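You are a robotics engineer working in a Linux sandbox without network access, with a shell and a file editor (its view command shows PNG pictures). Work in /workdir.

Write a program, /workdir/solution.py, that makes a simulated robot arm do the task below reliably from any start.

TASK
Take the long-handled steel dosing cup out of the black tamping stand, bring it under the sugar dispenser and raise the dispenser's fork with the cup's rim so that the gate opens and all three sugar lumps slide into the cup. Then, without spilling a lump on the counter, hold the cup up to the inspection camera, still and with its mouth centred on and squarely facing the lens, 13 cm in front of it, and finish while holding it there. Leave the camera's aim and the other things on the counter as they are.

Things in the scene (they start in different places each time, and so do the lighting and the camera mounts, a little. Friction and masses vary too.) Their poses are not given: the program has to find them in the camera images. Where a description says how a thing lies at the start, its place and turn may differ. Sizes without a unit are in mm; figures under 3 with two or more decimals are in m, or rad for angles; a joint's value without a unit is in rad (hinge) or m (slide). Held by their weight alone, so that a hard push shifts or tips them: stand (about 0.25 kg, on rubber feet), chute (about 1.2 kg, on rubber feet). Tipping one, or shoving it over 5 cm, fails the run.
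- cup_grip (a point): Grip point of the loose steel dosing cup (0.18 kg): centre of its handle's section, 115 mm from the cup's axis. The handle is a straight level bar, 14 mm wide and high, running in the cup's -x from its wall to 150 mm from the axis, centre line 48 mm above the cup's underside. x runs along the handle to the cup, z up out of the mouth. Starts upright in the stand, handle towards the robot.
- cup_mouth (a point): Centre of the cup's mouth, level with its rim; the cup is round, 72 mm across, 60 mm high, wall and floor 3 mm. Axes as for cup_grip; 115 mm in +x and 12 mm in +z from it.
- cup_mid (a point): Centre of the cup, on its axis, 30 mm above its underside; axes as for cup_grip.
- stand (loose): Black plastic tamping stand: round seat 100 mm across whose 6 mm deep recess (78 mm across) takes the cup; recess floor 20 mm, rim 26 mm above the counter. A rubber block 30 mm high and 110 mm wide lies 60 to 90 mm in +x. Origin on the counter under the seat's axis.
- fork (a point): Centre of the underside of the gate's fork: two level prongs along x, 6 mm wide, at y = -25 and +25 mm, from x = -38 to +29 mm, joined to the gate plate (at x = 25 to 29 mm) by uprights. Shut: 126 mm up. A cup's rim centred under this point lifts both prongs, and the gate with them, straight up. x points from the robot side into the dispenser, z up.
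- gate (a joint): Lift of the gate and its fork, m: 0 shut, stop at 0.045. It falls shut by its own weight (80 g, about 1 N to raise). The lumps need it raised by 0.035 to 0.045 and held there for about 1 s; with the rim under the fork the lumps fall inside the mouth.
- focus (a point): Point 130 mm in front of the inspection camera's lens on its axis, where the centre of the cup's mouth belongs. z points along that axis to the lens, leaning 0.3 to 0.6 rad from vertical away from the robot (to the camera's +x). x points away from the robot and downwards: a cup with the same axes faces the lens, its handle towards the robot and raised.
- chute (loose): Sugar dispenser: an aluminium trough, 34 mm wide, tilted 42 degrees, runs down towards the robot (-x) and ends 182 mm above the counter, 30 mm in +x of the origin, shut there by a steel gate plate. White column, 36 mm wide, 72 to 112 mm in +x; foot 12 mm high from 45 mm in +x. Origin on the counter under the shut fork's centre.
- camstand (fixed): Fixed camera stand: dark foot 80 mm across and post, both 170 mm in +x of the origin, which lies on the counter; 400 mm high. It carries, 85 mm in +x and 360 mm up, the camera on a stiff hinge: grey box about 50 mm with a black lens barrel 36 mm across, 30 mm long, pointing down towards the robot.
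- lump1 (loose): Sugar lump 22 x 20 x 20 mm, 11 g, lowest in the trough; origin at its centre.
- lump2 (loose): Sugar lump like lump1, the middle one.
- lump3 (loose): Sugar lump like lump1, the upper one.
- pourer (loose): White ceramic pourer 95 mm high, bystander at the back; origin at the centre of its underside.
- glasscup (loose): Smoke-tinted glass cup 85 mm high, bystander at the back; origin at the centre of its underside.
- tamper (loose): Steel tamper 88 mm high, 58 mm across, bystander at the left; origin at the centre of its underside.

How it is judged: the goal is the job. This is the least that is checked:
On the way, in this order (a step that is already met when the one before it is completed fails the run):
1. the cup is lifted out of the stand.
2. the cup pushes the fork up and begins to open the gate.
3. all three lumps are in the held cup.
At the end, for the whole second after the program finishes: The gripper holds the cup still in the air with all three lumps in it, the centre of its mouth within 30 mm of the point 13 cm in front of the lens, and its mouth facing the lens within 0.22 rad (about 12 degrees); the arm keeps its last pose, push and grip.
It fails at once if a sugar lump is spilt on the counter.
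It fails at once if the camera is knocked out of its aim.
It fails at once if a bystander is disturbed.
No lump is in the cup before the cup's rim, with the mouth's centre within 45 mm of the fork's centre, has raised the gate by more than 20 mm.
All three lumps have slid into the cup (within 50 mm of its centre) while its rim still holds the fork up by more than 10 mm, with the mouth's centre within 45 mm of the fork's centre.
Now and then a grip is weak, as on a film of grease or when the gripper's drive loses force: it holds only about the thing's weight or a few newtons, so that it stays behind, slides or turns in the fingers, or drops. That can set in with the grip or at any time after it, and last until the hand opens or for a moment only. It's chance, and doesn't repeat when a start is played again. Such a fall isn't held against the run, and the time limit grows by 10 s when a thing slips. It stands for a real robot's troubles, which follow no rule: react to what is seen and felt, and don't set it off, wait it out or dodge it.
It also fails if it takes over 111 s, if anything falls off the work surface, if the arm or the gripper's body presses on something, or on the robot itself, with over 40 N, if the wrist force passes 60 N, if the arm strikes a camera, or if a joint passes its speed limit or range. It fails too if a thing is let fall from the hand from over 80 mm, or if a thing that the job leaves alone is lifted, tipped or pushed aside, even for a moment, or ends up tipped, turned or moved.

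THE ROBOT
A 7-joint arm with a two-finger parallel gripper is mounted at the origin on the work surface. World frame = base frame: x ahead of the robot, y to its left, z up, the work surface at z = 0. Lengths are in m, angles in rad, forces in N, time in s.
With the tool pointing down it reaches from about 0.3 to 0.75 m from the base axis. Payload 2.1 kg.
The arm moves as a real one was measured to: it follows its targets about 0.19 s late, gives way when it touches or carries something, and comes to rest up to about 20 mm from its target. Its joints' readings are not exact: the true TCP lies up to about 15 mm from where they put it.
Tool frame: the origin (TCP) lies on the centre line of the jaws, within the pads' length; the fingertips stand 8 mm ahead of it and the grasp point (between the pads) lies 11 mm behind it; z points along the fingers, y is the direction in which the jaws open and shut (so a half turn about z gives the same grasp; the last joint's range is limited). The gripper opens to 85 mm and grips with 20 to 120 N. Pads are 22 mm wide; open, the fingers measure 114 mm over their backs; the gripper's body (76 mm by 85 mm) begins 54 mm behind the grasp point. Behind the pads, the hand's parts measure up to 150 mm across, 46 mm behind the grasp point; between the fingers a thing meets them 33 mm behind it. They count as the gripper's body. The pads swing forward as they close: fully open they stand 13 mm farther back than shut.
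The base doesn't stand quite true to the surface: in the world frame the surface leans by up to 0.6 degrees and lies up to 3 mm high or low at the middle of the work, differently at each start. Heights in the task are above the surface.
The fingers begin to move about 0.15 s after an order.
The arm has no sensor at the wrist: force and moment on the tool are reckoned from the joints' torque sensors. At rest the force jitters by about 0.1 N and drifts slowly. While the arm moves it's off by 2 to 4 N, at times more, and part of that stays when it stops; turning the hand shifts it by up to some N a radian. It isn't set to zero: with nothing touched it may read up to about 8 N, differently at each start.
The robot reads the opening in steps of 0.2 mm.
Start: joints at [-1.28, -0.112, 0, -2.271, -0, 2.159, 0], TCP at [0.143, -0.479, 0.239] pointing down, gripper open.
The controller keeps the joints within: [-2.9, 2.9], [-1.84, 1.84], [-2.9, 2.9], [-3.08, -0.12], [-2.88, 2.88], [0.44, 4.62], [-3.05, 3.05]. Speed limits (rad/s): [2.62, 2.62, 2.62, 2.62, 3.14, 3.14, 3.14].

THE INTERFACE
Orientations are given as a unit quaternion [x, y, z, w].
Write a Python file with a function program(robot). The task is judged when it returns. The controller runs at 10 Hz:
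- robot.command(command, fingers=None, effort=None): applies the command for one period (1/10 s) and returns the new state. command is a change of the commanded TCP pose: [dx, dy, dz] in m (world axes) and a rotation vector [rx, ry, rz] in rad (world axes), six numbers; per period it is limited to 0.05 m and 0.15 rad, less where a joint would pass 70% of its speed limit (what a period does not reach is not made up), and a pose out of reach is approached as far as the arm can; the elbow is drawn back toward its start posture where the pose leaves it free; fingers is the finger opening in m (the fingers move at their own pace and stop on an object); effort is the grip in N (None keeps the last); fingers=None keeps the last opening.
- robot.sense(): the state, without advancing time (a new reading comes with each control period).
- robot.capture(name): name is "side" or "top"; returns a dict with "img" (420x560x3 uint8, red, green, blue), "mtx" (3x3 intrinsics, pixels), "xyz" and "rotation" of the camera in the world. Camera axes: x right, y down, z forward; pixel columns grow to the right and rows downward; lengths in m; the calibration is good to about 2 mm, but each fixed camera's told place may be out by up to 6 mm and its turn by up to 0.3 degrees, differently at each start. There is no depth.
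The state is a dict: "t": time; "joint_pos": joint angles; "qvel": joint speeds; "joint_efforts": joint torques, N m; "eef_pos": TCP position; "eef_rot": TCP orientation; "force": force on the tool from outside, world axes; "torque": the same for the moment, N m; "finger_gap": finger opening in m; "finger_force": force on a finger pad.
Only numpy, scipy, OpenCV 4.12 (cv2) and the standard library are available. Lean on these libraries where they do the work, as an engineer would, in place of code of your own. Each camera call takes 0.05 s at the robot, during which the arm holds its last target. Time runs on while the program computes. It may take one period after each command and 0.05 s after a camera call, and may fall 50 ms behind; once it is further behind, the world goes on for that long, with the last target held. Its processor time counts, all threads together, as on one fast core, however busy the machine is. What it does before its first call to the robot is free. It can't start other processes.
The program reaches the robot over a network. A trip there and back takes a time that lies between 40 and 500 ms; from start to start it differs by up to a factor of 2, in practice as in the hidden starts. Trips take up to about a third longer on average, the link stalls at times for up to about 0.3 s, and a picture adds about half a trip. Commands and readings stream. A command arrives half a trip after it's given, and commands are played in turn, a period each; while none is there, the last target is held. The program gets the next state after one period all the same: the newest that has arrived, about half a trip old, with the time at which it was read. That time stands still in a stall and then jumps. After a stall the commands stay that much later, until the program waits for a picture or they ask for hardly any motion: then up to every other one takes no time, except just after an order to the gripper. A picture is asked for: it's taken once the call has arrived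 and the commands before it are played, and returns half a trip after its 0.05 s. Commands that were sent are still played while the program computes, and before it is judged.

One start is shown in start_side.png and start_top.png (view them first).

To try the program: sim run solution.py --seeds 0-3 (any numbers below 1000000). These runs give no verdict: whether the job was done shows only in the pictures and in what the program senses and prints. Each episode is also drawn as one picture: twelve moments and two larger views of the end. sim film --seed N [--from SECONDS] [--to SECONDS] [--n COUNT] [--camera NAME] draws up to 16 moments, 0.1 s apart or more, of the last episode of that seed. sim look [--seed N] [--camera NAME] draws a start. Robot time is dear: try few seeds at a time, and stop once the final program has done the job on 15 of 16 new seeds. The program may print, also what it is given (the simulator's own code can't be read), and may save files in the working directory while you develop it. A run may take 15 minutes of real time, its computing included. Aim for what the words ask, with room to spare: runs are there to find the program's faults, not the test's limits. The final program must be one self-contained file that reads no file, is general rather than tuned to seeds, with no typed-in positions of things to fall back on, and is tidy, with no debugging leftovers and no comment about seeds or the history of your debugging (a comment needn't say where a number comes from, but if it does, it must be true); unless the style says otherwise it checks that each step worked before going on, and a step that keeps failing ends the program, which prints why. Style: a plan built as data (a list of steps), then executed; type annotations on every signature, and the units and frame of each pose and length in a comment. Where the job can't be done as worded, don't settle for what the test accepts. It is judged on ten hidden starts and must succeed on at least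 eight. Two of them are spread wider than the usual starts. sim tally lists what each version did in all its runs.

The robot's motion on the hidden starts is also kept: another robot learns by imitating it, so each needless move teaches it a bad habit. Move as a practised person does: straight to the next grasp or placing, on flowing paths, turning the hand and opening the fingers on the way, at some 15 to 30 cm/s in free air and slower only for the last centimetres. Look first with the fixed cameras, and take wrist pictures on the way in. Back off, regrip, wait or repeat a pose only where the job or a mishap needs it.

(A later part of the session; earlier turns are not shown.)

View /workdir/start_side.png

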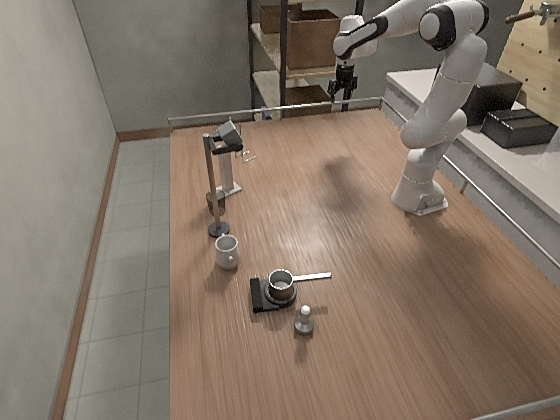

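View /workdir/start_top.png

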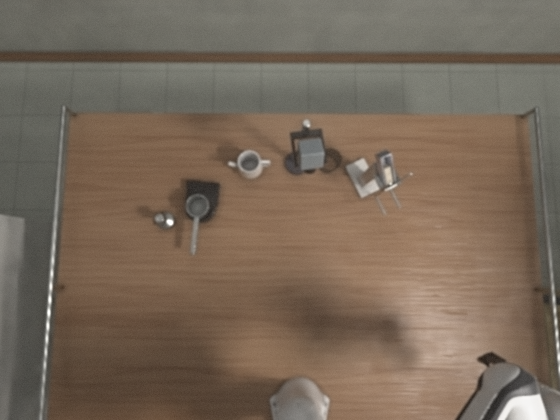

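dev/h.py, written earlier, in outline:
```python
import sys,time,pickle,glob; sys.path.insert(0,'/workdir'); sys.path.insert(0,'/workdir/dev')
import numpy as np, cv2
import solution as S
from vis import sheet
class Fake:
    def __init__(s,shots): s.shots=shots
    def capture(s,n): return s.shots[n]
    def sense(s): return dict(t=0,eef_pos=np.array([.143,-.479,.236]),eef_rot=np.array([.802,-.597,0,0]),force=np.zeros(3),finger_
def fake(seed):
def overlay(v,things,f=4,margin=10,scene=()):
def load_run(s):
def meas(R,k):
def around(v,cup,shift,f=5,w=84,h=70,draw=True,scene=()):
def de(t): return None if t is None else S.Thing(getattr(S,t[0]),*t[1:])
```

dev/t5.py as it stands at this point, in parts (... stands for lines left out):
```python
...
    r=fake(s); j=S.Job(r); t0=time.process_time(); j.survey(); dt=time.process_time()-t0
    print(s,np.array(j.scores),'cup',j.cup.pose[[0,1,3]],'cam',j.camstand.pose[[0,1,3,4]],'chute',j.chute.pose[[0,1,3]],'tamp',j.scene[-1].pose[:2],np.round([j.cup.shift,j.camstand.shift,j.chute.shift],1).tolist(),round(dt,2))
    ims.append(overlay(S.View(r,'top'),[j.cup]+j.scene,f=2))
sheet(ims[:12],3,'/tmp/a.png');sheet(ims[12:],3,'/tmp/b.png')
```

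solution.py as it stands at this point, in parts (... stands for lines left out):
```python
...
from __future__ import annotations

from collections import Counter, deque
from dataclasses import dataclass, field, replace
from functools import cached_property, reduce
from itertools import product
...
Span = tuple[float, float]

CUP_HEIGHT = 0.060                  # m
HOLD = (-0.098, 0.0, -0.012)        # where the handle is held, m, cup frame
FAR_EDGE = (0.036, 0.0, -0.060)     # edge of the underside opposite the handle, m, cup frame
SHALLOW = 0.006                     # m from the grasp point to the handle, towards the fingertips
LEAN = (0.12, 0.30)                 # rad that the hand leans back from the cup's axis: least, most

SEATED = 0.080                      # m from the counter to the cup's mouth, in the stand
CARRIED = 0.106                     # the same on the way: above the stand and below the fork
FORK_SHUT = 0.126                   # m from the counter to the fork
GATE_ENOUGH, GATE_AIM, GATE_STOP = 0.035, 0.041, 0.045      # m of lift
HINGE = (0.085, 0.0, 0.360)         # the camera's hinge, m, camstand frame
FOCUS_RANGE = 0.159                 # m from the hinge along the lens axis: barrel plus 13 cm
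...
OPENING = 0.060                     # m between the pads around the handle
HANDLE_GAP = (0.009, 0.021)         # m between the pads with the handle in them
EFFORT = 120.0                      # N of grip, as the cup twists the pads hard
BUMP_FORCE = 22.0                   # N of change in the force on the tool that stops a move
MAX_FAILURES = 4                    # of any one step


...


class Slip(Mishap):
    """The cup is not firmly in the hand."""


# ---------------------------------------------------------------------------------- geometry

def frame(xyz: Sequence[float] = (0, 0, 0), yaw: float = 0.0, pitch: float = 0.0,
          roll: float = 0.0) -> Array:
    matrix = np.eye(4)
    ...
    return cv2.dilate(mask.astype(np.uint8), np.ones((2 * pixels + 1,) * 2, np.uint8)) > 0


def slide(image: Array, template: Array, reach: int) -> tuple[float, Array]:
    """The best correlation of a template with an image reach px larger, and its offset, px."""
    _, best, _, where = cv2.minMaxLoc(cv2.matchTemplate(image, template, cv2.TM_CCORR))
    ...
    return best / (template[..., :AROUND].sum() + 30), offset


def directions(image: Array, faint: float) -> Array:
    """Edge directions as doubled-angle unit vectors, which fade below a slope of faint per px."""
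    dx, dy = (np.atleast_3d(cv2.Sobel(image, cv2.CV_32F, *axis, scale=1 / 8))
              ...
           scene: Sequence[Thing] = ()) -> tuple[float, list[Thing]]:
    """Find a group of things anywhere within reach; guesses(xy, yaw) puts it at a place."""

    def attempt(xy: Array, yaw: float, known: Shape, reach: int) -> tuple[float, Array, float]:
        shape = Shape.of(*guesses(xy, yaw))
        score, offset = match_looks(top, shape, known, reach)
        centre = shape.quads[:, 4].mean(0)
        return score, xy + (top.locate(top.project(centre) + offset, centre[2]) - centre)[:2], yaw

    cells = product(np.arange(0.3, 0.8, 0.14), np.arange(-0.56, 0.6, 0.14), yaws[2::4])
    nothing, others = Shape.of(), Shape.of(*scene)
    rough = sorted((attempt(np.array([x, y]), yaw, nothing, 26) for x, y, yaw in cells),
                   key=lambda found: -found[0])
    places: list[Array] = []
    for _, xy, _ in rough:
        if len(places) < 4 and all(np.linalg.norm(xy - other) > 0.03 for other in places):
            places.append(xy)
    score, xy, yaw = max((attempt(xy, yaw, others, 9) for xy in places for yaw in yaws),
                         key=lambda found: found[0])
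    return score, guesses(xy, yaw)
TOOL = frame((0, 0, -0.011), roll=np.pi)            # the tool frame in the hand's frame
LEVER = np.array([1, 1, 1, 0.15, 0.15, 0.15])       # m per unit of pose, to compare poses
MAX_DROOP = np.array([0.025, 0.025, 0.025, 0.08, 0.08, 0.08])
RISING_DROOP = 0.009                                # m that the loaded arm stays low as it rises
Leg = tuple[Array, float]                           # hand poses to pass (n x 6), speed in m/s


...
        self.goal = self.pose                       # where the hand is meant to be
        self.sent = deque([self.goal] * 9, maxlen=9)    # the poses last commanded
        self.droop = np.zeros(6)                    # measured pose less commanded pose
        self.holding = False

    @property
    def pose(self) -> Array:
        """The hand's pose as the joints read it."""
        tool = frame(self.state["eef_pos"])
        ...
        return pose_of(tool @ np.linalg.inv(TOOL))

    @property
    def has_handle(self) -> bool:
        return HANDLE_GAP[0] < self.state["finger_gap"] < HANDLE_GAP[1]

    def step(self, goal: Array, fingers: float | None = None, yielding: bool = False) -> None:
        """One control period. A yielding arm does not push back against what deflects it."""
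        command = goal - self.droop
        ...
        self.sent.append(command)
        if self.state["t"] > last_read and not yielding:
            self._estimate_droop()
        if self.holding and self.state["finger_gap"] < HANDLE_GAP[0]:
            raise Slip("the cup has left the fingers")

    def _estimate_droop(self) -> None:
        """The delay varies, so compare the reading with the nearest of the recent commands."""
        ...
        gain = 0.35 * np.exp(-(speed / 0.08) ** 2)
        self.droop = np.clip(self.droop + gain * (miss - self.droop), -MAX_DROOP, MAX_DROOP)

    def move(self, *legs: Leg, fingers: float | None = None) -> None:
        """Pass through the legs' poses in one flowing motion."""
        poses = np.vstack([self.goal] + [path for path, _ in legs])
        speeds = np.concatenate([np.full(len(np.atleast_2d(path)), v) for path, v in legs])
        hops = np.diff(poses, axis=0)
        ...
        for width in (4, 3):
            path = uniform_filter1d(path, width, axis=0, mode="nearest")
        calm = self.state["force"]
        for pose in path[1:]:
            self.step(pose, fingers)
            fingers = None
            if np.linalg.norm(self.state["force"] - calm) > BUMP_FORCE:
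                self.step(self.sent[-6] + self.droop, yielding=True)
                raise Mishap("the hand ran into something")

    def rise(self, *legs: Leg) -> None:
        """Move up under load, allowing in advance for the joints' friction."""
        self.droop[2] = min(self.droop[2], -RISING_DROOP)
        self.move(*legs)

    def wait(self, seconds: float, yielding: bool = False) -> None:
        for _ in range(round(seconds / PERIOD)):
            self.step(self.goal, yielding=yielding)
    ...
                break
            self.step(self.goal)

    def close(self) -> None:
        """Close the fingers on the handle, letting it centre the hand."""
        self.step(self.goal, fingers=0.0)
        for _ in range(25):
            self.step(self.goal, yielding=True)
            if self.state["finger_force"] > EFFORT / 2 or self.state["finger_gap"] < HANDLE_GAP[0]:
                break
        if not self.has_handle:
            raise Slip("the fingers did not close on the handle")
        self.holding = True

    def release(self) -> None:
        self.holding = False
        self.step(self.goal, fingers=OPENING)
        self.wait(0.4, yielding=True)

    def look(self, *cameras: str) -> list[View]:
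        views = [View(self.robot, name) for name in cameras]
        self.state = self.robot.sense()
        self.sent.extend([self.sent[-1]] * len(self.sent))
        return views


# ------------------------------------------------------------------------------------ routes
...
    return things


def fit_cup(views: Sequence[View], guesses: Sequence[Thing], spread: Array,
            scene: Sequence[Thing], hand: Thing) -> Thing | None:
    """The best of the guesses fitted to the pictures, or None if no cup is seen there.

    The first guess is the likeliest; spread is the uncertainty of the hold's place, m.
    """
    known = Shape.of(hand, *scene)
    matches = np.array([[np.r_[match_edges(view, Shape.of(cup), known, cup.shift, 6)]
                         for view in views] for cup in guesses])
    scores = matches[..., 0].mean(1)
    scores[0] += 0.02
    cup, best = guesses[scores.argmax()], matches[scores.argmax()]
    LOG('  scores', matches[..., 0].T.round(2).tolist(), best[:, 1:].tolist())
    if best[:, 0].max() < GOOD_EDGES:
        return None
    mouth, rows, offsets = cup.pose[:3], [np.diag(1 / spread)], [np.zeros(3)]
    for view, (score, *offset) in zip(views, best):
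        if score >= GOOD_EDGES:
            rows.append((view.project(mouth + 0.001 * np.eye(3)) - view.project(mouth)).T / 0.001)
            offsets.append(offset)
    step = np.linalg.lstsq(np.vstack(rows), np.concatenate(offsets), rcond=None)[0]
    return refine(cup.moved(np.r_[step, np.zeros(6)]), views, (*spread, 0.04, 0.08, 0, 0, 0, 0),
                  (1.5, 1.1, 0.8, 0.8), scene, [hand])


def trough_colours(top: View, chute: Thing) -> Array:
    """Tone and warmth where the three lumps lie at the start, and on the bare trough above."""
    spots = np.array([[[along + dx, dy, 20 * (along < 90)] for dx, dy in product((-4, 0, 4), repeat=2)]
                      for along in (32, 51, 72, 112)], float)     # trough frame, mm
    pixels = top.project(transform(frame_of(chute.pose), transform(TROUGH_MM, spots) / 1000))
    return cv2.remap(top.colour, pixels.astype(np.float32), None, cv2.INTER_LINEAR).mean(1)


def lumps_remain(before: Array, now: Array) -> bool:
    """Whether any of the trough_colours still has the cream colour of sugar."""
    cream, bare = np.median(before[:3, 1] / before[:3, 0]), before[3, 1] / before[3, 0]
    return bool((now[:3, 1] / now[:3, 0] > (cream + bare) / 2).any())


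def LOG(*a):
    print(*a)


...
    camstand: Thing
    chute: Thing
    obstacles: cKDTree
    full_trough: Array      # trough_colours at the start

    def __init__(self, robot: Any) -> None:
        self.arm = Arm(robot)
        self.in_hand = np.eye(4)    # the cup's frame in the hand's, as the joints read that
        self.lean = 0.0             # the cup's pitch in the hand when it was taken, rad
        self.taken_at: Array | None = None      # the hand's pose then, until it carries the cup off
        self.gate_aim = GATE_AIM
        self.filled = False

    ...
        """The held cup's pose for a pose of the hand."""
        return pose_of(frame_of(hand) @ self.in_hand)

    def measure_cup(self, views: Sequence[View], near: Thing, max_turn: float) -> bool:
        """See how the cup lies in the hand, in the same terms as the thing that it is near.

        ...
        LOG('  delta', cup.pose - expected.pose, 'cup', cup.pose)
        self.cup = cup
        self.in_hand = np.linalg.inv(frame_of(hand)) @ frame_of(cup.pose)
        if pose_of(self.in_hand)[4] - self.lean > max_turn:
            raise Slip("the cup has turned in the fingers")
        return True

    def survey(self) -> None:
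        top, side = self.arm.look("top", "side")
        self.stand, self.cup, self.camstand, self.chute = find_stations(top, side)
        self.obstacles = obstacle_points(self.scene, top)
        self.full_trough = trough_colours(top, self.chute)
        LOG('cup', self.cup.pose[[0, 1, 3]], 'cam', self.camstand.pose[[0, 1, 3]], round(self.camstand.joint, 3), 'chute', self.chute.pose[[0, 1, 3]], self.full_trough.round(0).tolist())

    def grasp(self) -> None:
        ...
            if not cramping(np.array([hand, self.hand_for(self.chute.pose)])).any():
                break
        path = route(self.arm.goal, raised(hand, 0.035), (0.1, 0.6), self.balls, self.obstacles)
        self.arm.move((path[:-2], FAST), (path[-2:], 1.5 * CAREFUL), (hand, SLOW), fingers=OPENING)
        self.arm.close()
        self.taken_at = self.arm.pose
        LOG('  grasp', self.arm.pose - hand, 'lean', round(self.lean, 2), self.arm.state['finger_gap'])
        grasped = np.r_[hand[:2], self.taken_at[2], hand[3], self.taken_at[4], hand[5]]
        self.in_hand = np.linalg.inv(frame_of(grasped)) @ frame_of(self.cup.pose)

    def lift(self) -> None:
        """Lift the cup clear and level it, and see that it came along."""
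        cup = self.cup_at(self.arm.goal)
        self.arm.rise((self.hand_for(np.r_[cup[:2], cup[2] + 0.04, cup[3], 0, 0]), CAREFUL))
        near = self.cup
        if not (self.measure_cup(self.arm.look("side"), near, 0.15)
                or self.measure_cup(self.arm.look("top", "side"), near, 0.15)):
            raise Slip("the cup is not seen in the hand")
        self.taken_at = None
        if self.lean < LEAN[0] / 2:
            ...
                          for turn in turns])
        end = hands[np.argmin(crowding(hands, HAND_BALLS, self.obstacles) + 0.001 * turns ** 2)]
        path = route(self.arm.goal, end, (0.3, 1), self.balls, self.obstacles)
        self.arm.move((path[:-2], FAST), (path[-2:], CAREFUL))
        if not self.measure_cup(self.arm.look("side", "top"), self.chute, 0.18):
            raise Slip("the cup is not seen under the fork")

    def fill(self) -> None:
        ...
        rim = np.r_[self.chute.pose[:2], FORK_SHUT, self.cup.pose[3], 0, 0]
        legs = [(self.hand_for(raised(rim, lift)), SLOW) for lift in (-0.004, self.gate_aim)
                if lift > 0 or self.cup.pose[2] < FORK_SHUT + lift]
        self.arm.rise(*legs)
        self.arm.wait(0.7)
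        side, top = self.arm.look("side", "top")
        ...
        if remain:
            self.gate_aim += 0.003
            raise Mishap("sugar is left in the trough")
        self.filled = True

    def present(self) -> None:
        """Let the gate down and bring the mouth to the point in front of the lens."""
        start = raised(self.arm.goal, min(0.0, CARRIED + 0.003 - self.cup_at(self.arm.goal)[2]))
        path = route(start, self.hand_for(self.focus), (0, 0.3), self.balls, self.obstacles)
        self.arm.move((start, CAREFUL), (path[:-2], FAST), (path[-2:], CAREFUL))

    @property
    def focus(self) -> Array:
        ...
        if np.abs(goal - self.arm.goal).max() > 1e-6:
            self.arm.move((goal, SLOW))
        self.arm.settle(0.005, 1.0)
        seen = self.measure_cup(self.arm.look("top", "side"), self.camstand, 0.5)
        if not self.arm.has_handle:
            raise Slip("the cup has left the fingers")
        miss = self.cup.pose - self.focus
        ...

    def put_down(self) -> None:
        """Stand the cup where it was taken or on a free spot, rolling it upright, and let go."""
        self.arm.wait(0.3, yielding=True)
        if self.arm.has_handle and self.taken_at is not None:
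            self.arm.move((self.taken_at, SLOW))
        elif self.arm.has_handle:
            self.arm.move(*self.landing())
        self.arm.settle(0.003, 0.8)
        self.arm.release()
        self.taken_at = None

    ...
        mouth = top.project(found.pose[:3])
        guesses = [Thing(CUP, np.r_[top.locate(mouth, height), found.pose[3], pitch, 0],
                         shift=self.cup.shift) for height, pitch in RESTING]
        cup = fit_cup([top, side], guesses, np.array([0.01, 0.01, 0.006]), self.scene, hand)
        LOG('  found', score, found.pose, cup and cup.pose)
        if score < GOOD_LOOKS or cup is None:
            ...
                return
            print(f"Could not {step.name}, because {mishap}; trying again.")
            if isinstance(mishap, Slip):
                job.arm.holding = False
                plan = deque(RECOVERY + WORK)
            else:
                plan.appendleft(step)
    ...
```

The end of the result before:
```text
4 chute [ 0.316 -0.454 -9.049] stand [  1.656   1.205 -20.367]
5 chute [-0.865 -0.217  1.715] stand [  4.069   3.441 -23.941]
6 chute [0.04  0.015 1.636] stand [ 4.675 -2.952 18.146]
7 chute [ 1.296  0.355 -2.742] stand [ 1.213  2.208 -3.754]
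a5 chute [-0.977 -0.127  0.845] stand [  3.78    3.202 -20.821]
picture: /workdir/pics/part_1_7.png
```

```bash
cd /workdir; cat > dev/t13.py <<'E'
from h import *
from scipy.spatial.transform import Rotation as Rot
def P(st): return S.pose_of(np.r_[np.c_[Rot.from_quat(st['eef_rot']).as_matrix(),st['eef_pos']],[[0,0,0,1]]]@np.linalg.inv(S.TOOL))
for s in sys.argv[1:]:
    R=load_run(s); last=None
    for n,c,st,k in R['shots'][2:]:
        if k==last: continue
        last=k; g,d=R['log'][k-1][4:6]; p=P(st); e=p-(g-d); a=np.arctan2(p[1],p[0]); r=np.array([[np.cos(a),np.sin(a)],[-np.sin(a),np.cos(a)]])
        print(s,round(st['t'],1),'z',round(p[2],3),'true droop rad,tan,z',(np.r_[r@e[:2],e[2]]*1000).round(1),e[3:],'| est',(np.r_[r@d[:2],d[2]]*1000).round(1),d[3:])
E
python3 dev/t13.py 4 5 6 7
```

View /workdir/pics/film_35_7.png

```text
4 9.4 z 0.109 true droop rad,tan,z [ 7.9  3.1 -8.4] [-0.009 -0.005  0.017] | est [-1.7  0.6 -3.9] [-0.008  0.006 -0.006]
4 12.0 z 0.105 true droop rad,tan,z [-4.7 -1.  -2.7] [-0.009 -0.002 -0.012] | est [ 3.6  5.3 -9.4] [-0.008 -0.002  0.012]
4 15.4 z 0.152 true droop rad,tan,z [  6.2   1.7 -12.3] [ 0.012  0.001 -0.003] | est [ 0.9  0.2 -5.9] [ 0.007 -0.001 -0.006]
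4 18.0 z 0.161 true droop rad,tan,z [ -0.2  -0.2 -10.7] [-0.013  0.034  0.016] | est [  2.7  -0.5 -11.3] [-0.004  0.016  0.004]
4 22.7 z 0.251 true droop rad,tan,z [-0.7  1.4 -7.4] [ 0.016 -0.019  0.007] | est [-1.7  1.4 -7.5] [ 0.012 -0.013  0.008]
5 7.4 z 0.108 true droop rad,tan,z [ 3.4 -1.2 -8.4] [ 0.004 -0.008 -0.005] | est [-4.3 -1.4 -2.1] [-0.011  0.009  0.009]
5 10.9 z 0.104 true droop rad,tan,z [-4.6  2.1 -4.5] [0.02  0.004 0.008] | est [ 0.9 -2.6 -8.8] [ 0.003 -0.005 -0.002]
5 14.1 z 0.16 true droop rad,tan,z [  8.8   2.  -12.1] [-0.009 -0.004  0.01 ] | est [ 3.1  2.5 -7.6] [-0.008  0.001  0.013]
5 16.5 z 0.169 true droop rad,tan,z [  0.8   0.7 -11.4] [ 0.013  0.03  -0.021] | est [  3.4   2.2 -11.3] [ 0.008  0.018 -0.01 ]
5 21.2 z 0.234 true droop rad,tan,z [-2.4 -0.8 -6.6] [-0.011 -0.014 -0.012] | est [-2.9 -0.6 -6.6] [-0.007 -0.008 -0.012]
6 7.8 z 0.112 true droop rad,tan,z [ 5.9 -1.1 -4.4] [ 0.006 -0.017 -0.005] | est [-3.3 -1.7 -1.8] [-0.009  0.008  0.005]
6 11.4 z 0.197 true droop rad,tan,z [6.3 0.  1.7] [ 0.012 -0.013  0.002] | est [ 8.7 -1.4 -6.3] [ 0.011 -0.013 -0.004]
6 17.0 z 0.1 true droop rad,tan,z [ 1.9  1.1 -9.5] [-0.008 -0.005 -0.002] | est [-5.   0.4 -1.7] [-0.007  0.011  0.005]
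6 20.2 z 0.107 true droop rad,tan,z [-4.9  3.5 -5.5] [0.013 0.007 0.015] | est [ 1.6 -0.3 -9.5] [-0.007 -0.002 -0.   ]
6 23.4 z 0.15 true droop rad,tan,z [  7.    2.  -12.9] [-0.009 -0.002  0.007] | est [ 0.7  2.1 -8.1] [-0.002  0.     0.01 ]
6 25.8 z 0.157 true droop rad,tan,z [  0.    0.  -13.3] [ 0.013  0.032 -0.024] | est [  2.5   1.  -13.1] [ 0.008  0.02  -0.014]
6 30.3 z 0.266 true droop rad,tan,z [-1.2 -1.4 -8.1] [-0.013 -0.014 -0.019] | est [-1.9 -1.4 -8.5] [-0.009 -0.008 -0.019]
7 7.5 z 0.106 true droop rad,tan,z [ 3.1 -1.2 -9.1] [-0.001 -0.007 -0.004] | est [-3.4 -0.9 -1.7] [-0.009  0.007  0.007]
7 9.8 z 0.107 true droop rad,tan,z [-1.8  3.1 -5.1] [0.019 0.029 0.014] | est [ 2.1 -1.4 -9.4] [ 0.002 -0.003 -0.   ]
7 12.7 z 0.158 true droop rad,tan,z [ -3.8  -1.6 -10.4] [0.011 0.001 0.001] | est [-2.3  0.2 -6.6] [0.012 0.007 0.007]
7 14.9 z 0.163 true droop rad,tan,z [-3.2  2.4 -9.8] [0.001 0.046 0.003] | est [ -2.    1.2 -10. ] [0.01  0.011 0.002]
7 19.4 z 0.255 true droop rad,tan,z [-0.9 -2.9 -8.1] [ 0.013 -0.022 -0.002] | est [-1.6 -0.4 -8.2] [ 0.014 -0.006  0.   ]
```

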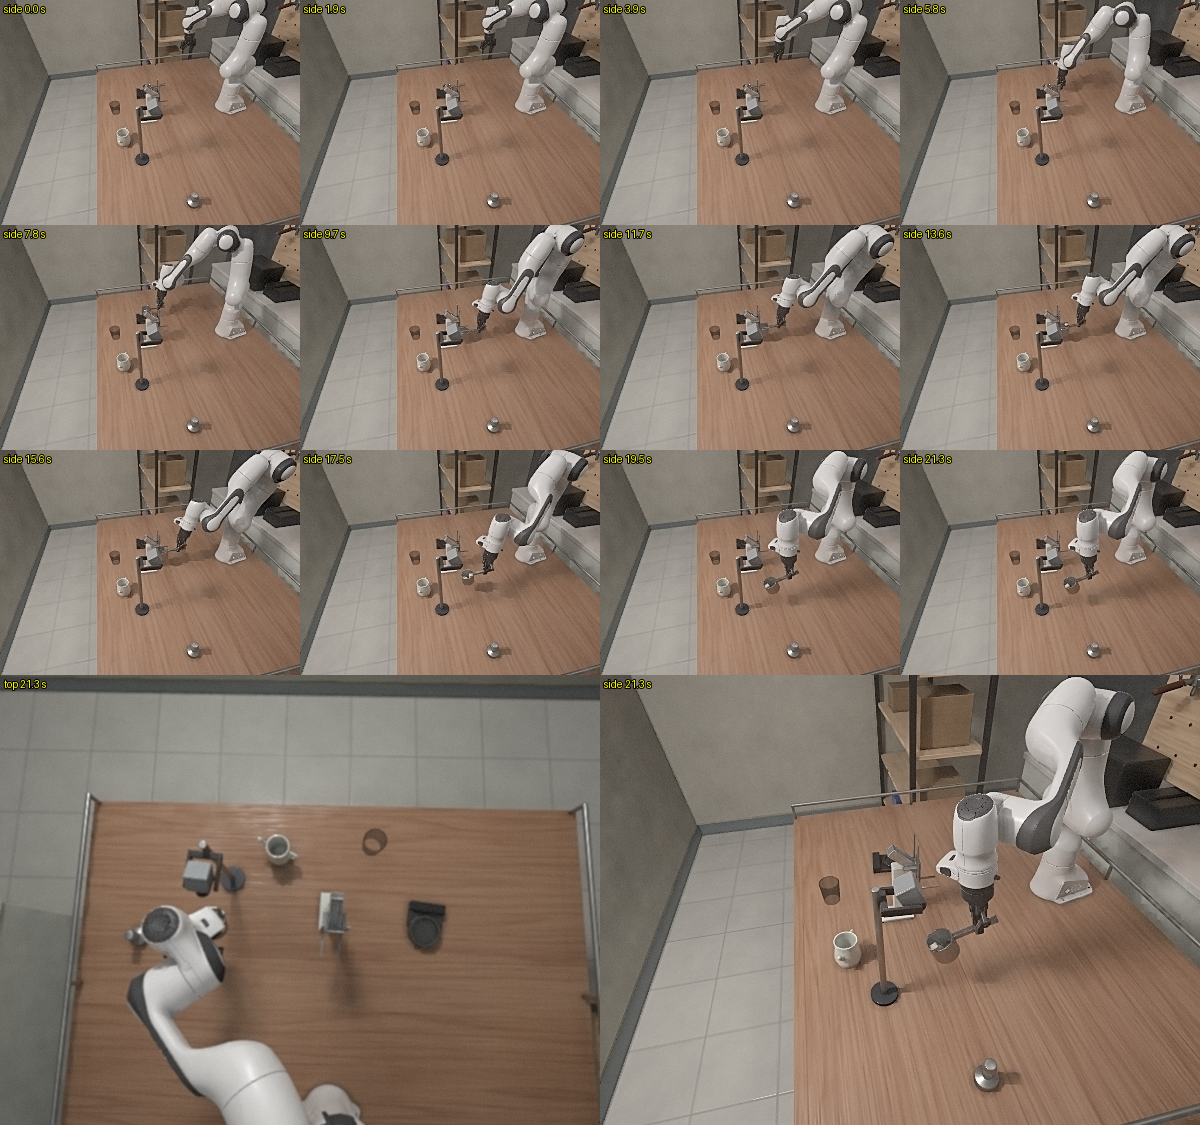

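```bash
cd /workdir; cat > dev/t14.py <<'E'
from h import *
S.LOG=lambda *a:None
ims=[]
for s in sys.argv[1:]:
    R=load_run(s); tops=[S.View(Fake({n:c}),n) for n,c,_,_ in R['shots'] if n=='top']
    chute=de(R['meas'][0][4][2]); row=[tops[0]]
    for k in range(len(R['meas'])):
        views,g,sp,scene,hand,cup=meas(R,k)
        if scene[2].joint>0.01: row+=[v for v in views if not v.is_side]
    for v in row:
        c=v.project(S.transform(S.frame_of(chute.pose),np.array([.035,0,.2]))).astype(int); w=np.array([c-[16,28],c+[16,28]])
        im=cv2.resize(S.crop(v.rgb,w),None,fx=8,fy=8,interpolation=cv2.INTER_CUBIC)[...,::-1].copy()
        sp=np.array([[a,0,20] for a in range(0,121,20)],float)
        for p in v.project(S.transform(S.frame_of(chute.pose),S.transform(S.TROUGH_MM,sp)/1000)): cv2.circle(im,((p-w[0]+.5)*8).astype(int).tolist(),1,(0,0,255),-1)
        cv2.putText(im,s,(3,14),0,.5,(0,255,255)); ims.append(im)
        sp=np.array([[[a,y,20] for y in (-4,0,4)] for a in range(0,121,8)],float)
        px=v.project(S.transform(S.frame_of(chute.pose),S.transform(S.TROUGH_MM,sp)/1000)).astype(np.float32)
        col=cv2.remap(v.colour,px,None,cv2.INTER_LINEAR).mean(1); print(s,col[:,0].astype(int),col[:,1].astype(int))
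sheet(ims,6,'/tmp/a.png')
E
python3 dev/t14.py 4 5 6 7
```

View /tmp/a.png

```text
4 [ 93 119 142 114 150 192 213 212 210 218 206 126 175 202 215 195] [24 15 10 13 21 27 29 30 30 29 26 18 10  7  7  8]
4 [ 56  64  95 130  66  70  85  97 118 165 174 178 188 192 196 176] [5 4 3 2 2 3 3 3 3 3 4 4 4 4 5 5]
4 [ 58  74  90 137 107  94  96  96  93 144 181 188 197 201 202 179] [2 1 1 1 2 3 3 3 3 3 4 4 5 4 5 5]
5 [156 134 107 137 174 162 158 162 178 189 180 117  73  70  74 109] [24 19 16 16 21 22 23 24 25 25 22 14  6  3  3  3]
5 [ 81  74  94 118 105 112  89  62  75  84  88  88  84  79  76 110] [ 7  5  3  5  9 11  8  1  0 -2 -2 -2 -2 -2 -1  0]
5 [ 75 107 107 110  72  50  56  63  72  79  87  90  91  86  81 116] [ 2  6  5  2  0  0 -1 -2 -3 -4 -4 -3 -3 -3 -2  0]
6 [115 136 155 119 169 205 219 216 206 219 209 135 163 195 210 199] [41 27 17 18 25 29 29 28 28 28 25 16  6  2  1  3]
6 [ 88  88 110 122 117 101  86  92 121 154 172 187 201 209 213 202] [ 3  6  6  9 13 12  8  5  3  1  1  0  0  0  0  2]
6 [ 75  87 108 147 117 108  99  92  91 142 185 195 206 210 217 206] [7 9 8 5 2 2 2 2 2 1 0 0 0 0 0 1]
7 [ 69  73 117 112 113 121 119 124 121 117 111  86  68  71  75 129] [34 26 15 13 15 17 17 18 18 18 16 11  6  4  2  1]
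7 [ 58  67 101  95  59  62  69  77  83  87  91  93  92  87  83 123] [ 2  2  2  1  0  0  0  0 -2 -2 -2 -2 -1 -2  0  0]
7 [ 67  63  94  95  53  55  63  71  77  85  90  92  93  90  85 125] [ 0  1  1  1  1  1  0 -1 -2 -2 -2 -2 -1 -1 -1  0]
```

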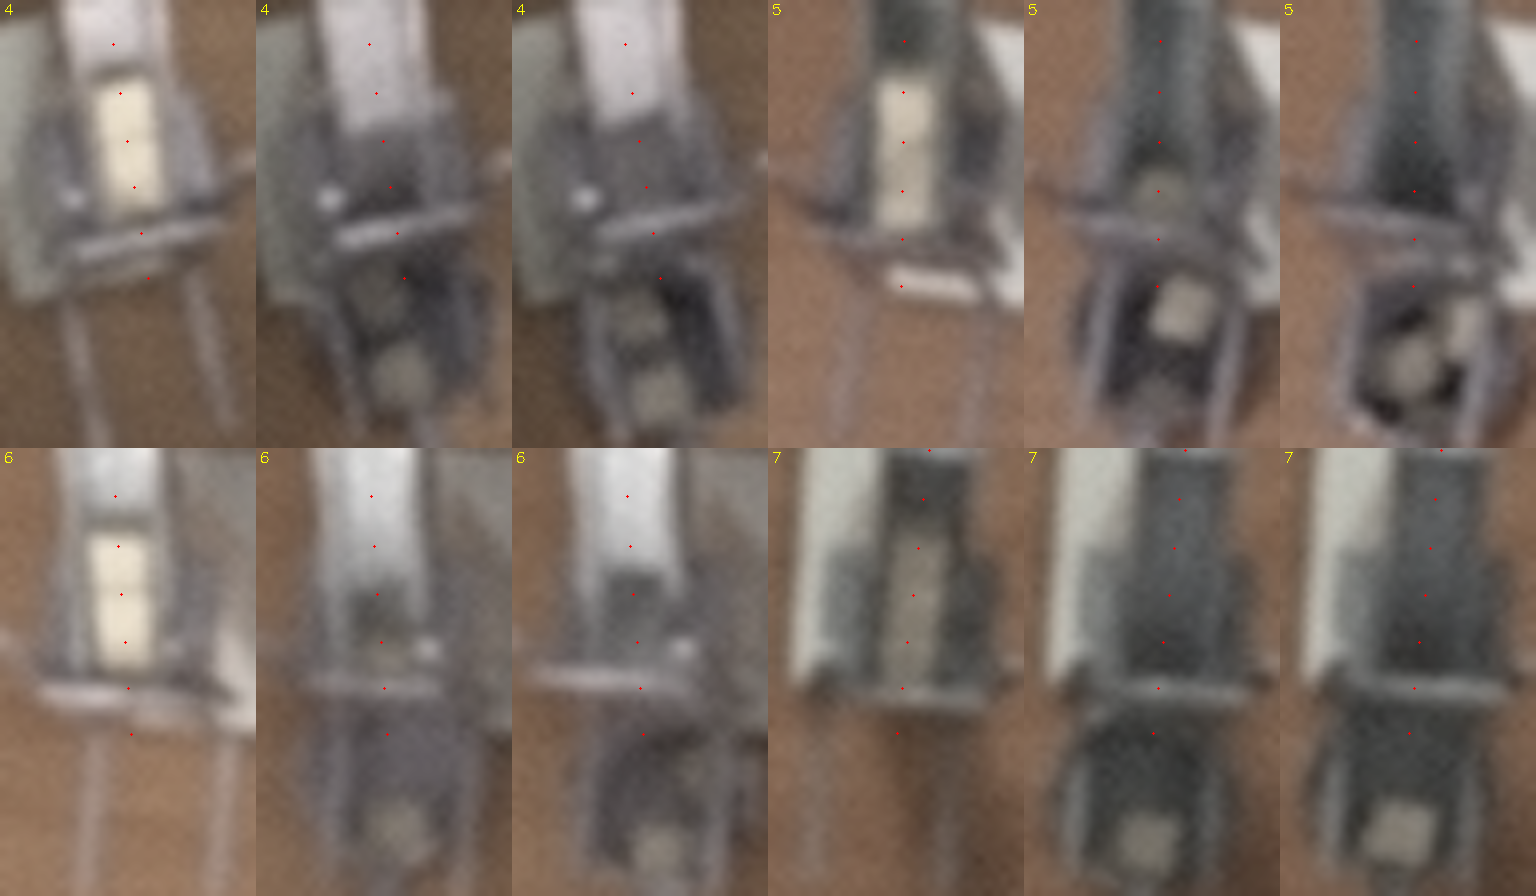

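```bash
cd /workdir; cat > dev/ed.py <<'E'
s=open('/workdir/solution.py').read()
def rep(a,b):
    global s
    assert s.count(a)==1,(s.count(a),a)
    s=s.replace(a,b)
def between(a,b,new):
    global s
    assert s.count(a)==1,(s.count(a),a)
    i=s.index(a); j=s.index(b,i); s=s[:i]+new+s[j:]
def save(): open('/workdir/solution.py','w').write(s)
E
python3 - <<'E'
import sys; sys.path.insert(0,'dev')
from ed import *
rep("from dataclasses","from contextlib import suppress\nfrom dataclasses")
rep("HOLD = (-0.098,","HOLD = (-0.094,")
rep("SHALLOW = 0.006 ","SHALLOW = 0.005 ")
rep("GATE_ENOUGH, GATE_AIM, GATE_STOP = 0.035, 0.041, 0.045      # m of lift",
"GATE_STOP = 0.045                   # m of lift; aimed for, since the cup dips under the load\nGATE_PASSES = 0.032                 # m of lift at which the lumps were seen to get through")
rep("BUMP_FORCE =","WEAK_GRIP = 50.0                    # N on a pad, below which the grip is not trusted\nBUMP_FORCE =")
# faster search
between("def slide(","def directions(",'''def slide(image: Array, template: Array, reach: int, stride: int = 1) -> tuple[float, Array]:
    """The best correlation of a template with an image reach px larger, and its offset, px."""
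    image, template = (cv2.resize(a, None, fx=1 / stride, fy=1 / stride,
                                  interpolation=cv2.INTER_AREA) for a in (image, template))
    _, best, _, where = cv2.minMaxLoc(cv2.matchTemplate(image, template, cv2.TM_CCORR))
    return best * stride ** 2, stride * np.array(where) - reach


def match_looks(top: View, target: Shape, scene: Shape, reach: int,
                stride: int) -> tuple[float, Array]:
    """Score (about 0.5 if clear) and offset, px, of the target's greys, where it is not hidden."""
    window = top.window(target, np.zeros(2), 3)
    labels = top.draw(target + scene, np.zeros(2), window)
    own = (labels > 0) & (labels < len(target.looks))
    used = own | (grown(own, 3) & ~grown(labels > 0, 1))
    looks = np.where(used, target.looks[labels * own], MIRROR)
    template = np.eye(MIRROR + 1, MIRROR, dtype=np.float32).take(looks, axis=0)
    image = crop(top.evidence, window + [[-reach], [reach]])
    best, offset = slide(image, template, reach, stride)
    return best / (np.count_nonzero(looks < AROUND) + 30), offset


''')
rep("known: Shape, reach: int) -> tuple[float, Array, float]:","known: Shape, reach: int,\n                stride: int) -> tuple[float, Array, float]:")
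rep("match_looks(top, shape, known, reach)","match_looks(top, shape, known, reach, stride)")
rep("nothing, 26)","nothing, 27, 3)")
rep("others, 9)","others, 8, 2)")
# arm
between("RISING_DROOP = 0.009","Leg = tuple",'''# How far friction and the cup's weight were seen to keep the hand off its target: outward, up; m
RISING_DROOP, LEVEL_DROOP, EMPTY_DROOP = (0.004, -0.011), (-0.002, -0.004), (-0.002, 0.0)
''')
rep("        self.holding = False\n\n    @property\n    def pose","        self.holding = False                        # the handle should be between the pads\n        self.firm = False                           # and they should be pressing on it\n\n    @property\n    def pose")
rep('''        if self.holding and self.state["finger_gap"] < HANDLE_GAP[0]:
            raise Slip("the cup has left the fingers")
''','''        self.feel_grip()

    def feel_grip(self) -> None:
        if self.holding and self.state["finger_gap"] < HANDLE_GAP[0]:
            self.holding = self.firm = False
            raise Slip("the cup has left the fingers")
        if self.firm and self.state["finger_force"] < WEAK_GRIP:
            self.firm = False
            raise Slip("the grip has gone weak")
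''')
between("    def move(self","        poses = np.vstack",'''    def move(self, *legs: Leg, droop: Span | None = None, fingers: float | None = None) -> None:
        """Pass through the legs' poses in one flowing motion, starting from the droop expected."""
        if droop is not None:
            outward = legs[-1][0].reshape(-1, 6)[-1, :2]
            self.droop = np.r_[droop[0] * outward / np.linalg.norm(outward), droop[1], 0, 0, 0]
''')
rep('''        for pose in path[1:]:
            self.step(pose, fingers)
            fingers = None''','''        for tick, pose in enumerate(path[1:]):
            self.step(pose, None if tick else fingers, yielding=tick < len(self.sent))''')
between("    def rise(self","    def wait(self","")
between("    def close(self","    def look(self",'''    def close(self) -> None:
        """Close the fingers on the handle, letting it centre the hand."""
        self.step(self.goal, fingers=0.0)
        for _ in range(20):
            self.step(self.goal, yielding=True)
            if self.state["finger_force"] > WEAK_GRIP or self.state["finger_gap"] < HANDLE_GAP[0]:
                break
        if self.state["finger_gap"] > HANDLE_GAP[1]:
            raise Slip("the fingers did not close on the handle")
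        self.holding = self.firm = True
        self.feel_grip()

    def release(self) -> None:
        self.holding = self.firm = False
        self.step(self.goal, fingers=OPENING)
        self.wait(0.5, yielding=True)

''')
between("    @property\n    def has_handle","    def step(self","")
rep("        self.sent.extend([self.sent[-1]] * len(self.sent))\n","        self.sent.extend([self.sent[-1]] * len(self.sent))\n        self.feel_grip()\n")
between("def fit_cup(","def LOG(",'''def fit_cup(views: Sequence[View], guesses: Sequence[Thing], spread: Array,
            scene: Sequence[Thing], hand: Thing) -> Thing | None:
    """The best of the guesses fitted to the pictures, or None if no cup is seen there.

    spread is the uncertainty of the guesses' x, y and z, m.
    """
    known = Shape.of(hand, *scene)

    def align(cup: Thing) -> tuple[float, float, Thing]:
        """The guess's merit, its best view's score, and the cup moved to where the views see it."""
        mouth, scores = cup.pose[:3], []
        rows, offsets = [np.diag(1 / spread)], [np.zeros(3)]
        for view in views:
            score, offset = match_edges(view, Shape.of(cup), known, cup.shift, 6)
            scores.append(score)
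            if score >= GOOD_EDGES:
                rows.append((view.project(mouth + 1e-3 * np.eye(3)) - view.project(mouth)).T / 1e-3)
                offsets.append(offset)
        step, misfit = np.linalg.lstsq(np.vstack(rows), np.concatenate(offsets), rcond=None)[:2]
        return np.mean(scores) - 0.012 * misfit.sum(), max(scores), cup.moved(np.r_[step, [0] * 6])

    res = list(map(align, guesses))
    LOG('  scores', np.round([r[:2] for r in res], 2).T.tolist())
    _, score, cup = max(res, key=lambda aligned: aligned[0])
    if score < GOOD_EDGES:
        return None
    return refine(cup, views, (*spread, 0.04, 0.07, 0, 0, 0, 0), (1.5, 1.1, 0.8, 0.8), scene, [hand])


def sugar_remains(top: View, chute: Thing) -> bool:
    """Whether the lower trough shows the cream colour of sugar, against its bare upper end."""
    along = np.r_[30:80:7, 96, 104, 112]
    spots = np.array([[(x, y, 20) for y in (-4, 0, 4)] for x in along], float)   # trough frame, mm
    pixels = top.project(transform(frame_of(chute.pose), transform(TROUGH_MM, spots) / 1000))
    tone, warmth = cv2.remap(top.colour, pixels.astype(np.float32), None, cv2.INTER_LINEAR).mean(1).T
    cream = warmth / (tone + 3)
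    LOG('  cream', (cream[:-3].max() - np.median(cream[-3:])).round(3))
    return bool(cream[:-3].max() - np.median(cream[-3:]) > 0.06)


''')
rep("    full_trough: Array      # trough_colours at the start\n","")
rep("        self.full_trough = trough_colours(top, self.chute)\n","        sugar_remains(top, self.chute)\n")
rep(", self.full_trough.round(0).tolist())",")")
rep("self.gate_aim = GATE_AIM","self.gate_aim = GATE_STOP   # m of lift")
rep('''        if pose_of(self.in_hand)[4] - self.lean > max_turn:
            raise Slip("the cup has turned in the fingers")
''','''        slid = np.linalg.norm((frame_of(cup.pose) - frame_of(expected.pose))[:3] @ (*HOLD, 1))
        if pose_of(self.in_hand)[4] - self.lean > max_turn or slid > MAX_SLIDE:
            raise Slip("the cup has moved in the fingers")
''')
rep("MAX_FAILURES = 4 ","MAX_SLIDE = 0.022                   # m that the handle may be from where it is expected\nMAX_FAILURES = 4 ")
rep('''(hand, SLOW), fingers=OPENING)
        self.arm.close()
        self.taken_at = self.arm.pose
''','''(hand, SLOW),
                      droop=EMPTY_DROOP, fingers=OPENING)
        self.taken_at = hand
        self.arm.close()
''')
rep("grasped = np.r_[hand[:2], self.taken_at[2], hand[3], self.taken_at[4], hand[5]]","grasped = np.where([0, 0, 1, 0, 1, 0], self.arm.pose, hand)     # the jaws square the rest")
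rep("self.arm.rise((self.hand_for(np.r_[cup[:2], cup[2] + 0.04, cup[3], 0, 0]), CAREFUL))",
    "level = np.r_[cup[:2], max(cup[2] + 0.035, CARRIED), cup[3], 0, 0]\n        self.arm.move((self.hand_for(level), CAREFUL), droop=RISING_DROOP)")
rep('''self.arm.move((path[:-2], FAST), (path[-2:], CAREFUL))
        if not self.measure''','''self.arm.move((path[:-2], FAST), (path[-2:], CAREFUL), droop=LEVEL_DROOP)
        if not self.measure''')
between("        self.arm.rise(*legs)","        self.filled = True",'''        self.arm.move(*legs, droop=RISING_DROOP)
        self.arm.wait(0.6)
        side, top = self.arm.look("side", "top")
        LOG('  fill err', self.arm.pose - self.arm.goal, self.arm.state['finger_force'])
        if not self.measure_cup([side, top], self.chute, 0.35):
            raise Slip("the cup is not seen under the fork")
        rem = sugar_remains(top, self.chute)
        if self.cup.pose[2] + RIM_TO_FORK * abs(self.cup.pose[4]) < FORK_SHUT + GATE_PASSES:
            raise Mishap("the gate is not up far enough")
        if rem:
            self.gate_aim += 0.002
            raise Mishap("sugar is left in the trough")
''')
rep("HINGE = (","RIM_TO_FORK = 0.024                 # m along the fork from the mouth's centre to where they touch\nHINGE = (")
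rep("(path[:-2], FAST), (path[-2:], CAREFUL))\n\n    @property","(path[:-2], FAST), (path[-2:], CAREFUL), droop=LEVEL_DROOP)\n\n    @property")
between("        seen = self.measure_cup(self.arm.look(\"top\", \"side\"), self.camstand","        miss =",'''        seen = self.see_cup(self.camstand, 0.5)
''')
between("        near = self.cup\n","            raise Slip(\"the cup is not seen in the hand\")","        if not self.see_cup(self.cup, 0.15):\n")
rep("    def survey(self)",'''    def see_cup(self, near: Thing, max_turn: float) -> bool:
        """measure_cup with the side camera, and with the top one as well if that shows nothing."""
        views = self.arm.look("side")
        return (self.measure_cup(views, near, max_turn)
                or self.measure_cup(views + self.arm.look("top"), near, max_turn))

    def survey(self)''')
between("        self.arm.wait(0.3, yielding=True)\n        if self.arm.has_handle","        self.arm.release()",'''        self.arm.firm = False
        with suppress(Dropped):
            if self.arm.holding and self.taken_at is not None:
                self.arm.move((self.taken_at, SLOW), droop=EMPTY_DROOP)
            elif self.arm.holding:
                self.arm.wait(0.3)
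                self.locate_cup(self.arm.look("side", "top"), self.cup)
                self.arm.move(*self.landing(), droop=EMPTY_DROOP)
''')
rep('''            raise Slip("the cup has left the fingers")''','''            raise Dropped("the cup has left the fingers")''')
rep('''    """The cup is not firmly in the hand."""
''','''    """The cup is not firmly in the hand."""


class Dropped(Slip):
    """The cup is no longer in the hand."""
''')
between("    def measure_cup(self","    def see_cup(",'''    def locate_cup(self, views: Sequence[View], near: Thing) -> bool:
        """See how the cup lies in the hand, in the same terms as the thing that it is near."""
        hand = self.arm.pose
        expected = Thing(CUP, self.cup_at(hand), shift=near.shift)
        guesses = [expected.moved(swing * np.eye(9)[4]) for swing in np.arange(0, 1.45, 0.14)]
        lift = np.clip(expected.pose[2] - FORK_SHUT, 0, GATE_STOP) * (near is self.chute)
        scene = [self.stand, self.camstand, replace(self.chute, joint=lift)]
        cup = fit_cup(views, guesses, np.array([0.010, 0.010, 0.004]), scene, Thing(HAND, hand))
        if cup is not None:
            LOG('  delta', cup.pose - expected.pose, 'cup', cup.pose)
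            self.cup = cup
            self.in_hand = np.linalg.inv(frame_of(hand)) @ frame_of(cup.pose)
        return cup is not None

    def measure_cup(self, views: Sequence[View], near: Thing, max_turn: float) -> bool:
        """locate_cup, raising Slip if it has slid, or turned by more than max_turn, rad."""
        before = self.in_hand
        seen = self.locate_cup(views, near)
        slide = np.linalg.norm((self.in_hand - before) @ (*HOLD, 1))
        if slide > MAX_SLIDE or pose_of(self.in_hand)[4] - self.lean > max_turn:
            raise Slip("the cup has moved in the fingers")
        return seen

''')
rep("                job.arm.holding = False\n","")
rep("np.array([0.01, 0.01, 0.006])","np.array([0.01, 0.01, 0.002])")
save()
E
OMP_NUM_THREADS=1 python3 - <<'E'
import sys; sys.path.insert(0,'dev')
from h import *
L=S.LOG
for s in (4,5,6,7):
    R=load_run(s)
    for k in range(len(R['meas'])):
        views,g,sp,scene,hand,cup=meas(R,k)
        if len(g)==5: sp=np.array([.01,.01,.002])
        c=S.fit_cup(views,g,sp,scene,hand); print(s,k,c and c.pose-cup.pose)
for s in range(24):
    j=S.Job(fake(s)); t=time.process_time(); j.survey(); print(s,round(time.process_time()-t,2),end=' ')
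E
```

```text
  scores [[0.49, 0.48, 0.35, 0.31, 0.28, 0.24, 0.19, 0.09, 0.1, 0.13], [0.5, 0.48, 0.37, 0.33, 0.32, 0.28, 0.19, 0.09, 0.1, 0.13]]
4 0 [-0.    -0.002 -0.003 -0.017  0.016  0.   ]
  scores [[0.44, 0.35, 0.27, 0.26, 0.22, 0.19, 0.14, 0.12, 0.12, 0.1], [0.49, 0.46, 0.42, 0.34, 0.28, 0.25, 0.16, 0.16, 0.16, 0.14]]
4 1 [ 0.     0.    -0.    -0.003  0.006  0.   ]
  scores [[0.44, 0.44, 0.29, 0.09, 0.25, 0.17, 0.13, 0.13, 0.07, 0.1], [0.46, 0.5, 0.37, 0.29, 0.28, 0.28, 0.26, 0.21, 0.13, 0.18]]
4 2 [ 0.001  0.     0.    -0.004  0.026  0.   ]
  scores [[0.47, 0.43, 0.3, 0.22, 0.23, 0.22, 0.17, 0.11, 0.06, 0.07], [0.49, 0.49, 0.42, 0.36, 0.28, 0.24, 0.18, 0.14, 0.09, 0.1]]
4 3 [ 0.    -0.    -0.    -0.003  0.004  0.   ]
  scores [[0.38, 0.37, 0.18, 0.21, 0.2, 0.16, 0.09, 0.13, 0.14, 0.12], [0.54, 0.47, 0.32, 0.23, 0.24, 0.16, 0.13, 0.13, 0.16, 0.14]]
4 4 [ 0.    -0.    -0.     0.009 -0.002  0.   ]
  scores [[0.48, 0.41, 0.31, 0.17, 0.23, 0.18, 0.22, 0.13, 0.05, 0.07], [0.49, 0.42, 0.35, 0.26, 0.23, 0.18, 0.22, 0.13, 0.05, 0.07]]
5 0 [ 0.     0.001  0.001 -0.01   0.002  0.   ]
  scores [[0.51, 0.35, 0.31, 0.28, 0.21, 0.17, 0.14, 0.11, 0.12, 0.05], [0.54, 0.49, 0.45, 0.4, 0.31, 0.28, 0.17, 0.13, 0.16, 0.07]]
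5 1 [ 0.    -0.    -0.    -0.001  0.004  0.   ]
  scores [[0.42, 0.42, 0.18, -0.04, 0.2, 0.15, 0.1, 0.08, 0.09, 0.08], [0.5, 0.47, 0.33, 0.26, 0.21, 0.16, 0.14, 0.1, 0.12, 0.1]]
5 2 [-0.    -0.    -0.     0.001  0.002  0.   ]
  scores [[0.52, 0.41, 0.23, 0.05, 0.22, 0.2, 0.18, 0.09, 0.07, 0.07], [0.56, 0.46, 0.39, 0.33, 0.29, 0.22, 0.21, 0.11, 0.08, 0.09]]
5 3 [-0.     0.     0.     0.003 -0.006  0.   ]
  scores [[0.48, 0.36, 0.13, 0.26, 0.14, 0.11, 0.11, 0.15, 0.16, 0.14], [0.52, 0.5, 0.45, 0.42, 0.14, 0.15, 0.12, 0.21, 0.24, 0.26]]
5 4 [-0.    -0.     0.    -0.006 -0.001  0.   ]
  scores [[0.26, 0.27, 0.31, 0.13, 0.22, 0.23, 0.24, 0.19, 0.07, 0.1], [0.39, 0.4, 0.38, 0.28, 0.29, 0.23, 0.24, 0.19, 0.07, 0.1]]
6 0 [-0.002 -0.011 -0.011 -0.016  0.182  0.   ]
  scores [[0.47, 0.56, 0.34, 0.29, 0.24], [0.62, 0.61, 0.48, 0.39, 0.33]]
6 1 [ 0.     0.001  0.004 -0.004  0.015  0.   ]
  scores [[0.52, 0.42, 0.24, 0.24, 0.26, 0.22, 0.23, 0.07, 0.03, 0.1], [0.52, 0.44, 0.3, 0.27, 0.26, 0.31, 0.23, 0.07, 0.03, 0.1]]
6 2 [-0.     0.001  0.001  0.01  -0.008  0.   ]
  scores [[0.43, 0.16, 0.28, 0.25, 0.24, 0.22, 0.19, 0.09, 0.09, 0.09], [0.52, 0.4, 0.34, 0.32, 0.31, 0.31, 0.23, 0.12, 0.12, 0.12]]
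6 3 [-0.     0.    -0.     0.006 -0.001  0.   ]
  scores [[0.41, 0.39, 0.12, 0.22, 0.16, 0.16, 0.12, 0.09, 0.1, 0.11], [0.53, 0.47, 0.29, 0.26, 0.27, 0.19, 0.14, 0.13, 0.15, 0.17]]
6 4 [ 0.     0.     0.    -0.002  0.002  0.   ]
  scores [[0.42, 0.31, 0.23, 0.24, 0.19, 0.17, 0.12, 0.11, 0.11, 0.08], [0.46, 0.38, 0.34, 0.3, 0.24, 0.17, 0.15, 0.15, 0.16, 0.12]]
6 5 [ 0.    -0.    -0.    -0.009  0.006  0.   ]
  scores [[0.3, 0.23, 0.16, 0.11, 0.1, 0.1, 0.11, 0.11, 0.12, 0.12], [0.46, 0.37, 0.26, 0.15, 0.14, 0.16, 0.12, 0.14, 0.15, 0.13]]
6 6 [ 0.001  0.002  0.002 -0.002  0.002  0.   ]
  scores [[0.42, 0.42, 0.37, 0.27, 0.17, 0.16, 0.15, 0.14, 0.14, 0.12], [0.43, 0.43, 0.38, 0.28, 0.17, 0.16, 0.15, 0.14, 0.14, 0.12]]
7 0 [ 0.    -0.005 -0.003 -0.009  0.036  0.   ]
  scores [[0.42, 0.33, 0.26, 0.17, 0.23, 0.2, 0.16, 0.14, 0.08, 0.06], [0.47, 0.43, 0.36, 0.32, 0.25, 0.22, 0.17, 0.15, 0.11, 0.08]]
7 1 [ 0.001 -0.    -0.    -0.001  0.001  0.   ]
  scores [[0.38, 0.44, 0.35, 0.28, 0.22, 0.21, 0.19, 0.13, 0.07, 0.06], [0.46, 0.46, 0.43, 0.36, 0.29, 0.29, 0.21, 0.14, 0.14, 0.11]]
7 2 [ 0.    -0.    -0.    -0.003  0.002  0.   ]
  scores [[0.4, 0.33, 0.31, 0.23, 0.17, 0.17, 0.15, 0.15, 0.09, 0.1], [0.48, 0.44, 0.42, 0.35, 0.3, 0.26, 0.17, 0.16, 0.15, 0.16]]
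7 3 [-0.     0.     0.     0.004 -0.006  0.   ]
  scores [[0.44, 0.39, 0.27, 0.21, 0.12, 0.1, 0.1, 0.12, 0.14, 0.13], [0.67, 0.53, 0.38, 0.24, 0.12, 0.14, 0.12, 0.15, 0.15, 0.16]]
7 4 [ 0.    -0.    -0.    -0.009  0.008  0.   ]
  cream 0.047
cup [ 0.551 -0.243 -0.101] cam [ 0.562  0.315 -0.195] 0.516 chute [ 0.561 -0.001  0.304]
0 1.04   cream 0.104
cup [ 0.613 -0.047  0.073] cam [0.631 0.282 0.014] 0.668 chute [ 0.616 -0.26   0.075]
1 1.02   cream 0.102
cup [ 0.485  0.337 -0.024] cam [ 0.484 -0.247 -0.13 ] 0.3 chute [ 0.61  -0.041 -0.536]
2 0.98   cream 0.115
cup [ 0.573 -0.092 -0.048] cam [0.571 0.196 0.004] 0.459 chute [ 0.638 -0.263 -0.139]
3 1.07   cream 0.109
cup [ 0.615  0.267 -0.019] cam [ 0.607 -0.327 -0.022] 0.44 chute [ 0.6   -0.028  0.244]
4 1.01   cream 0.112
cup [ 0.571 -0.33  -0.153] cam [ 0.574 -0.072 -0.107] 0.259 chute [ 0.625  0.247 -0.139]
5 1.0   cream 0.142
cup [ 0.563 -0.257 -0.175] cam [0.588 0.073 0.142] 0.518 chute [ 0.602  0.27  -0.053]
6 1.05   cream 0.098
cup [ 0.537 -0.292  0.066] cam [ 0.52   0.329 -0.077] 0.439 chute [ 0.487  0.005 -0.05 ]
7 1.12   cream 0.091
cup [0.583 0.271 0.047] cam [ 0.627 -0.068 -0.081] 0.47 chute [ 0.581 -0.303  0.135]
8 1.11   cream 0.034
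cup [ 0.511 -0.246  0.222] cam [ 0.582  0.345 -0.185] 0.434 chute [0.648 0.049 0.27 ]
9 1.13   cream 0.125
cup [ 0.621 -0.298 -0.309] cam [ 0.667  0.25  -0.058] 0.561 chute [ 0.63  -0.02  -0.061]
10 1.05   cream 0.119
cup [ 0.456  0.216 -0.173] cam [ 0.458 -0.055  0.008] 0.375 chute [ 0.636 -0.228 -0.447]
11 0.99   cream 0.064
cup [ 0.539 -0.177 -0.168] cam [0.486 0.427 0.011] 0.34 chute [0.582 0.022 0.003]
12 0.99   cream 0.064
cup [ 0.621 -0.321 -0.121] cam [0.618 0.27  0.125] 0.306 chute [ 0.577 -0.074 -0.452]
13 1.01   cream 0.089
cup [ 0.555 -0.094  0.244] cam [ 0.568  0.197 -0.178] 0.553 chute [ 0.562 -0.301  0.12 ]
14 1.01   cream -0.047
cup [ 0.511  0.386 -0.272] cam [0.501 0.045 0.131] 0.518 chute [ 0.588 -0.208  0.382]
15 1.0   cream 0.065
cup [ 0.54  -0.392  0.004] cam [0.584 0.191 0.072] 0.474 chute [ 0.57   0.022 -0.08 ]
16 1.07   cream 0.151
cup [ 0.552  0.248 -0.048] cam [ 0.502 -0.043  0.054] 0.53 chute [ 0.634 -0.276  0.105]
17 1.04   cream 0.15
cup [ 0.495  0.201 -0.116] cam [ 0.536 -0.106  0.085] 0.501 chute [ 0.523 -0.376  0.043]
18 1.01   cream 0.079
cup [ 0.601  0.018 -0.242] cam [ 0.607  0.33  -0.023] 0.422 chute [ 0.615 -0.205 -0.27 ]
19 1.0   cream 0.06
cup [0.544 0.182 0.135] cam [ 0.555 -0.139 -0.091] 0.288 chute [ 0.581 -0.268 -0.149]
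20 1.02   cream 0.001
cup [ 0.536 -0.249 -0.309] cam [0.511 0.07  0.07 ] 0.368 chute [ 0.533  0.245 -0.304]
21 1.03   cream 0.141
cup [ 0.57  -0.365  0.048] cam [ 0.604 -0.039 -0.178] 0.46 chute [0.581 0.298 0.261]
22 0.98   cream 0.085
cup [ 0.616  0.266 -0.179] cam [ 0.615 -0.346 -0.062] 0.499 chute [0.64  0.007 0.132]
23 0.99
```

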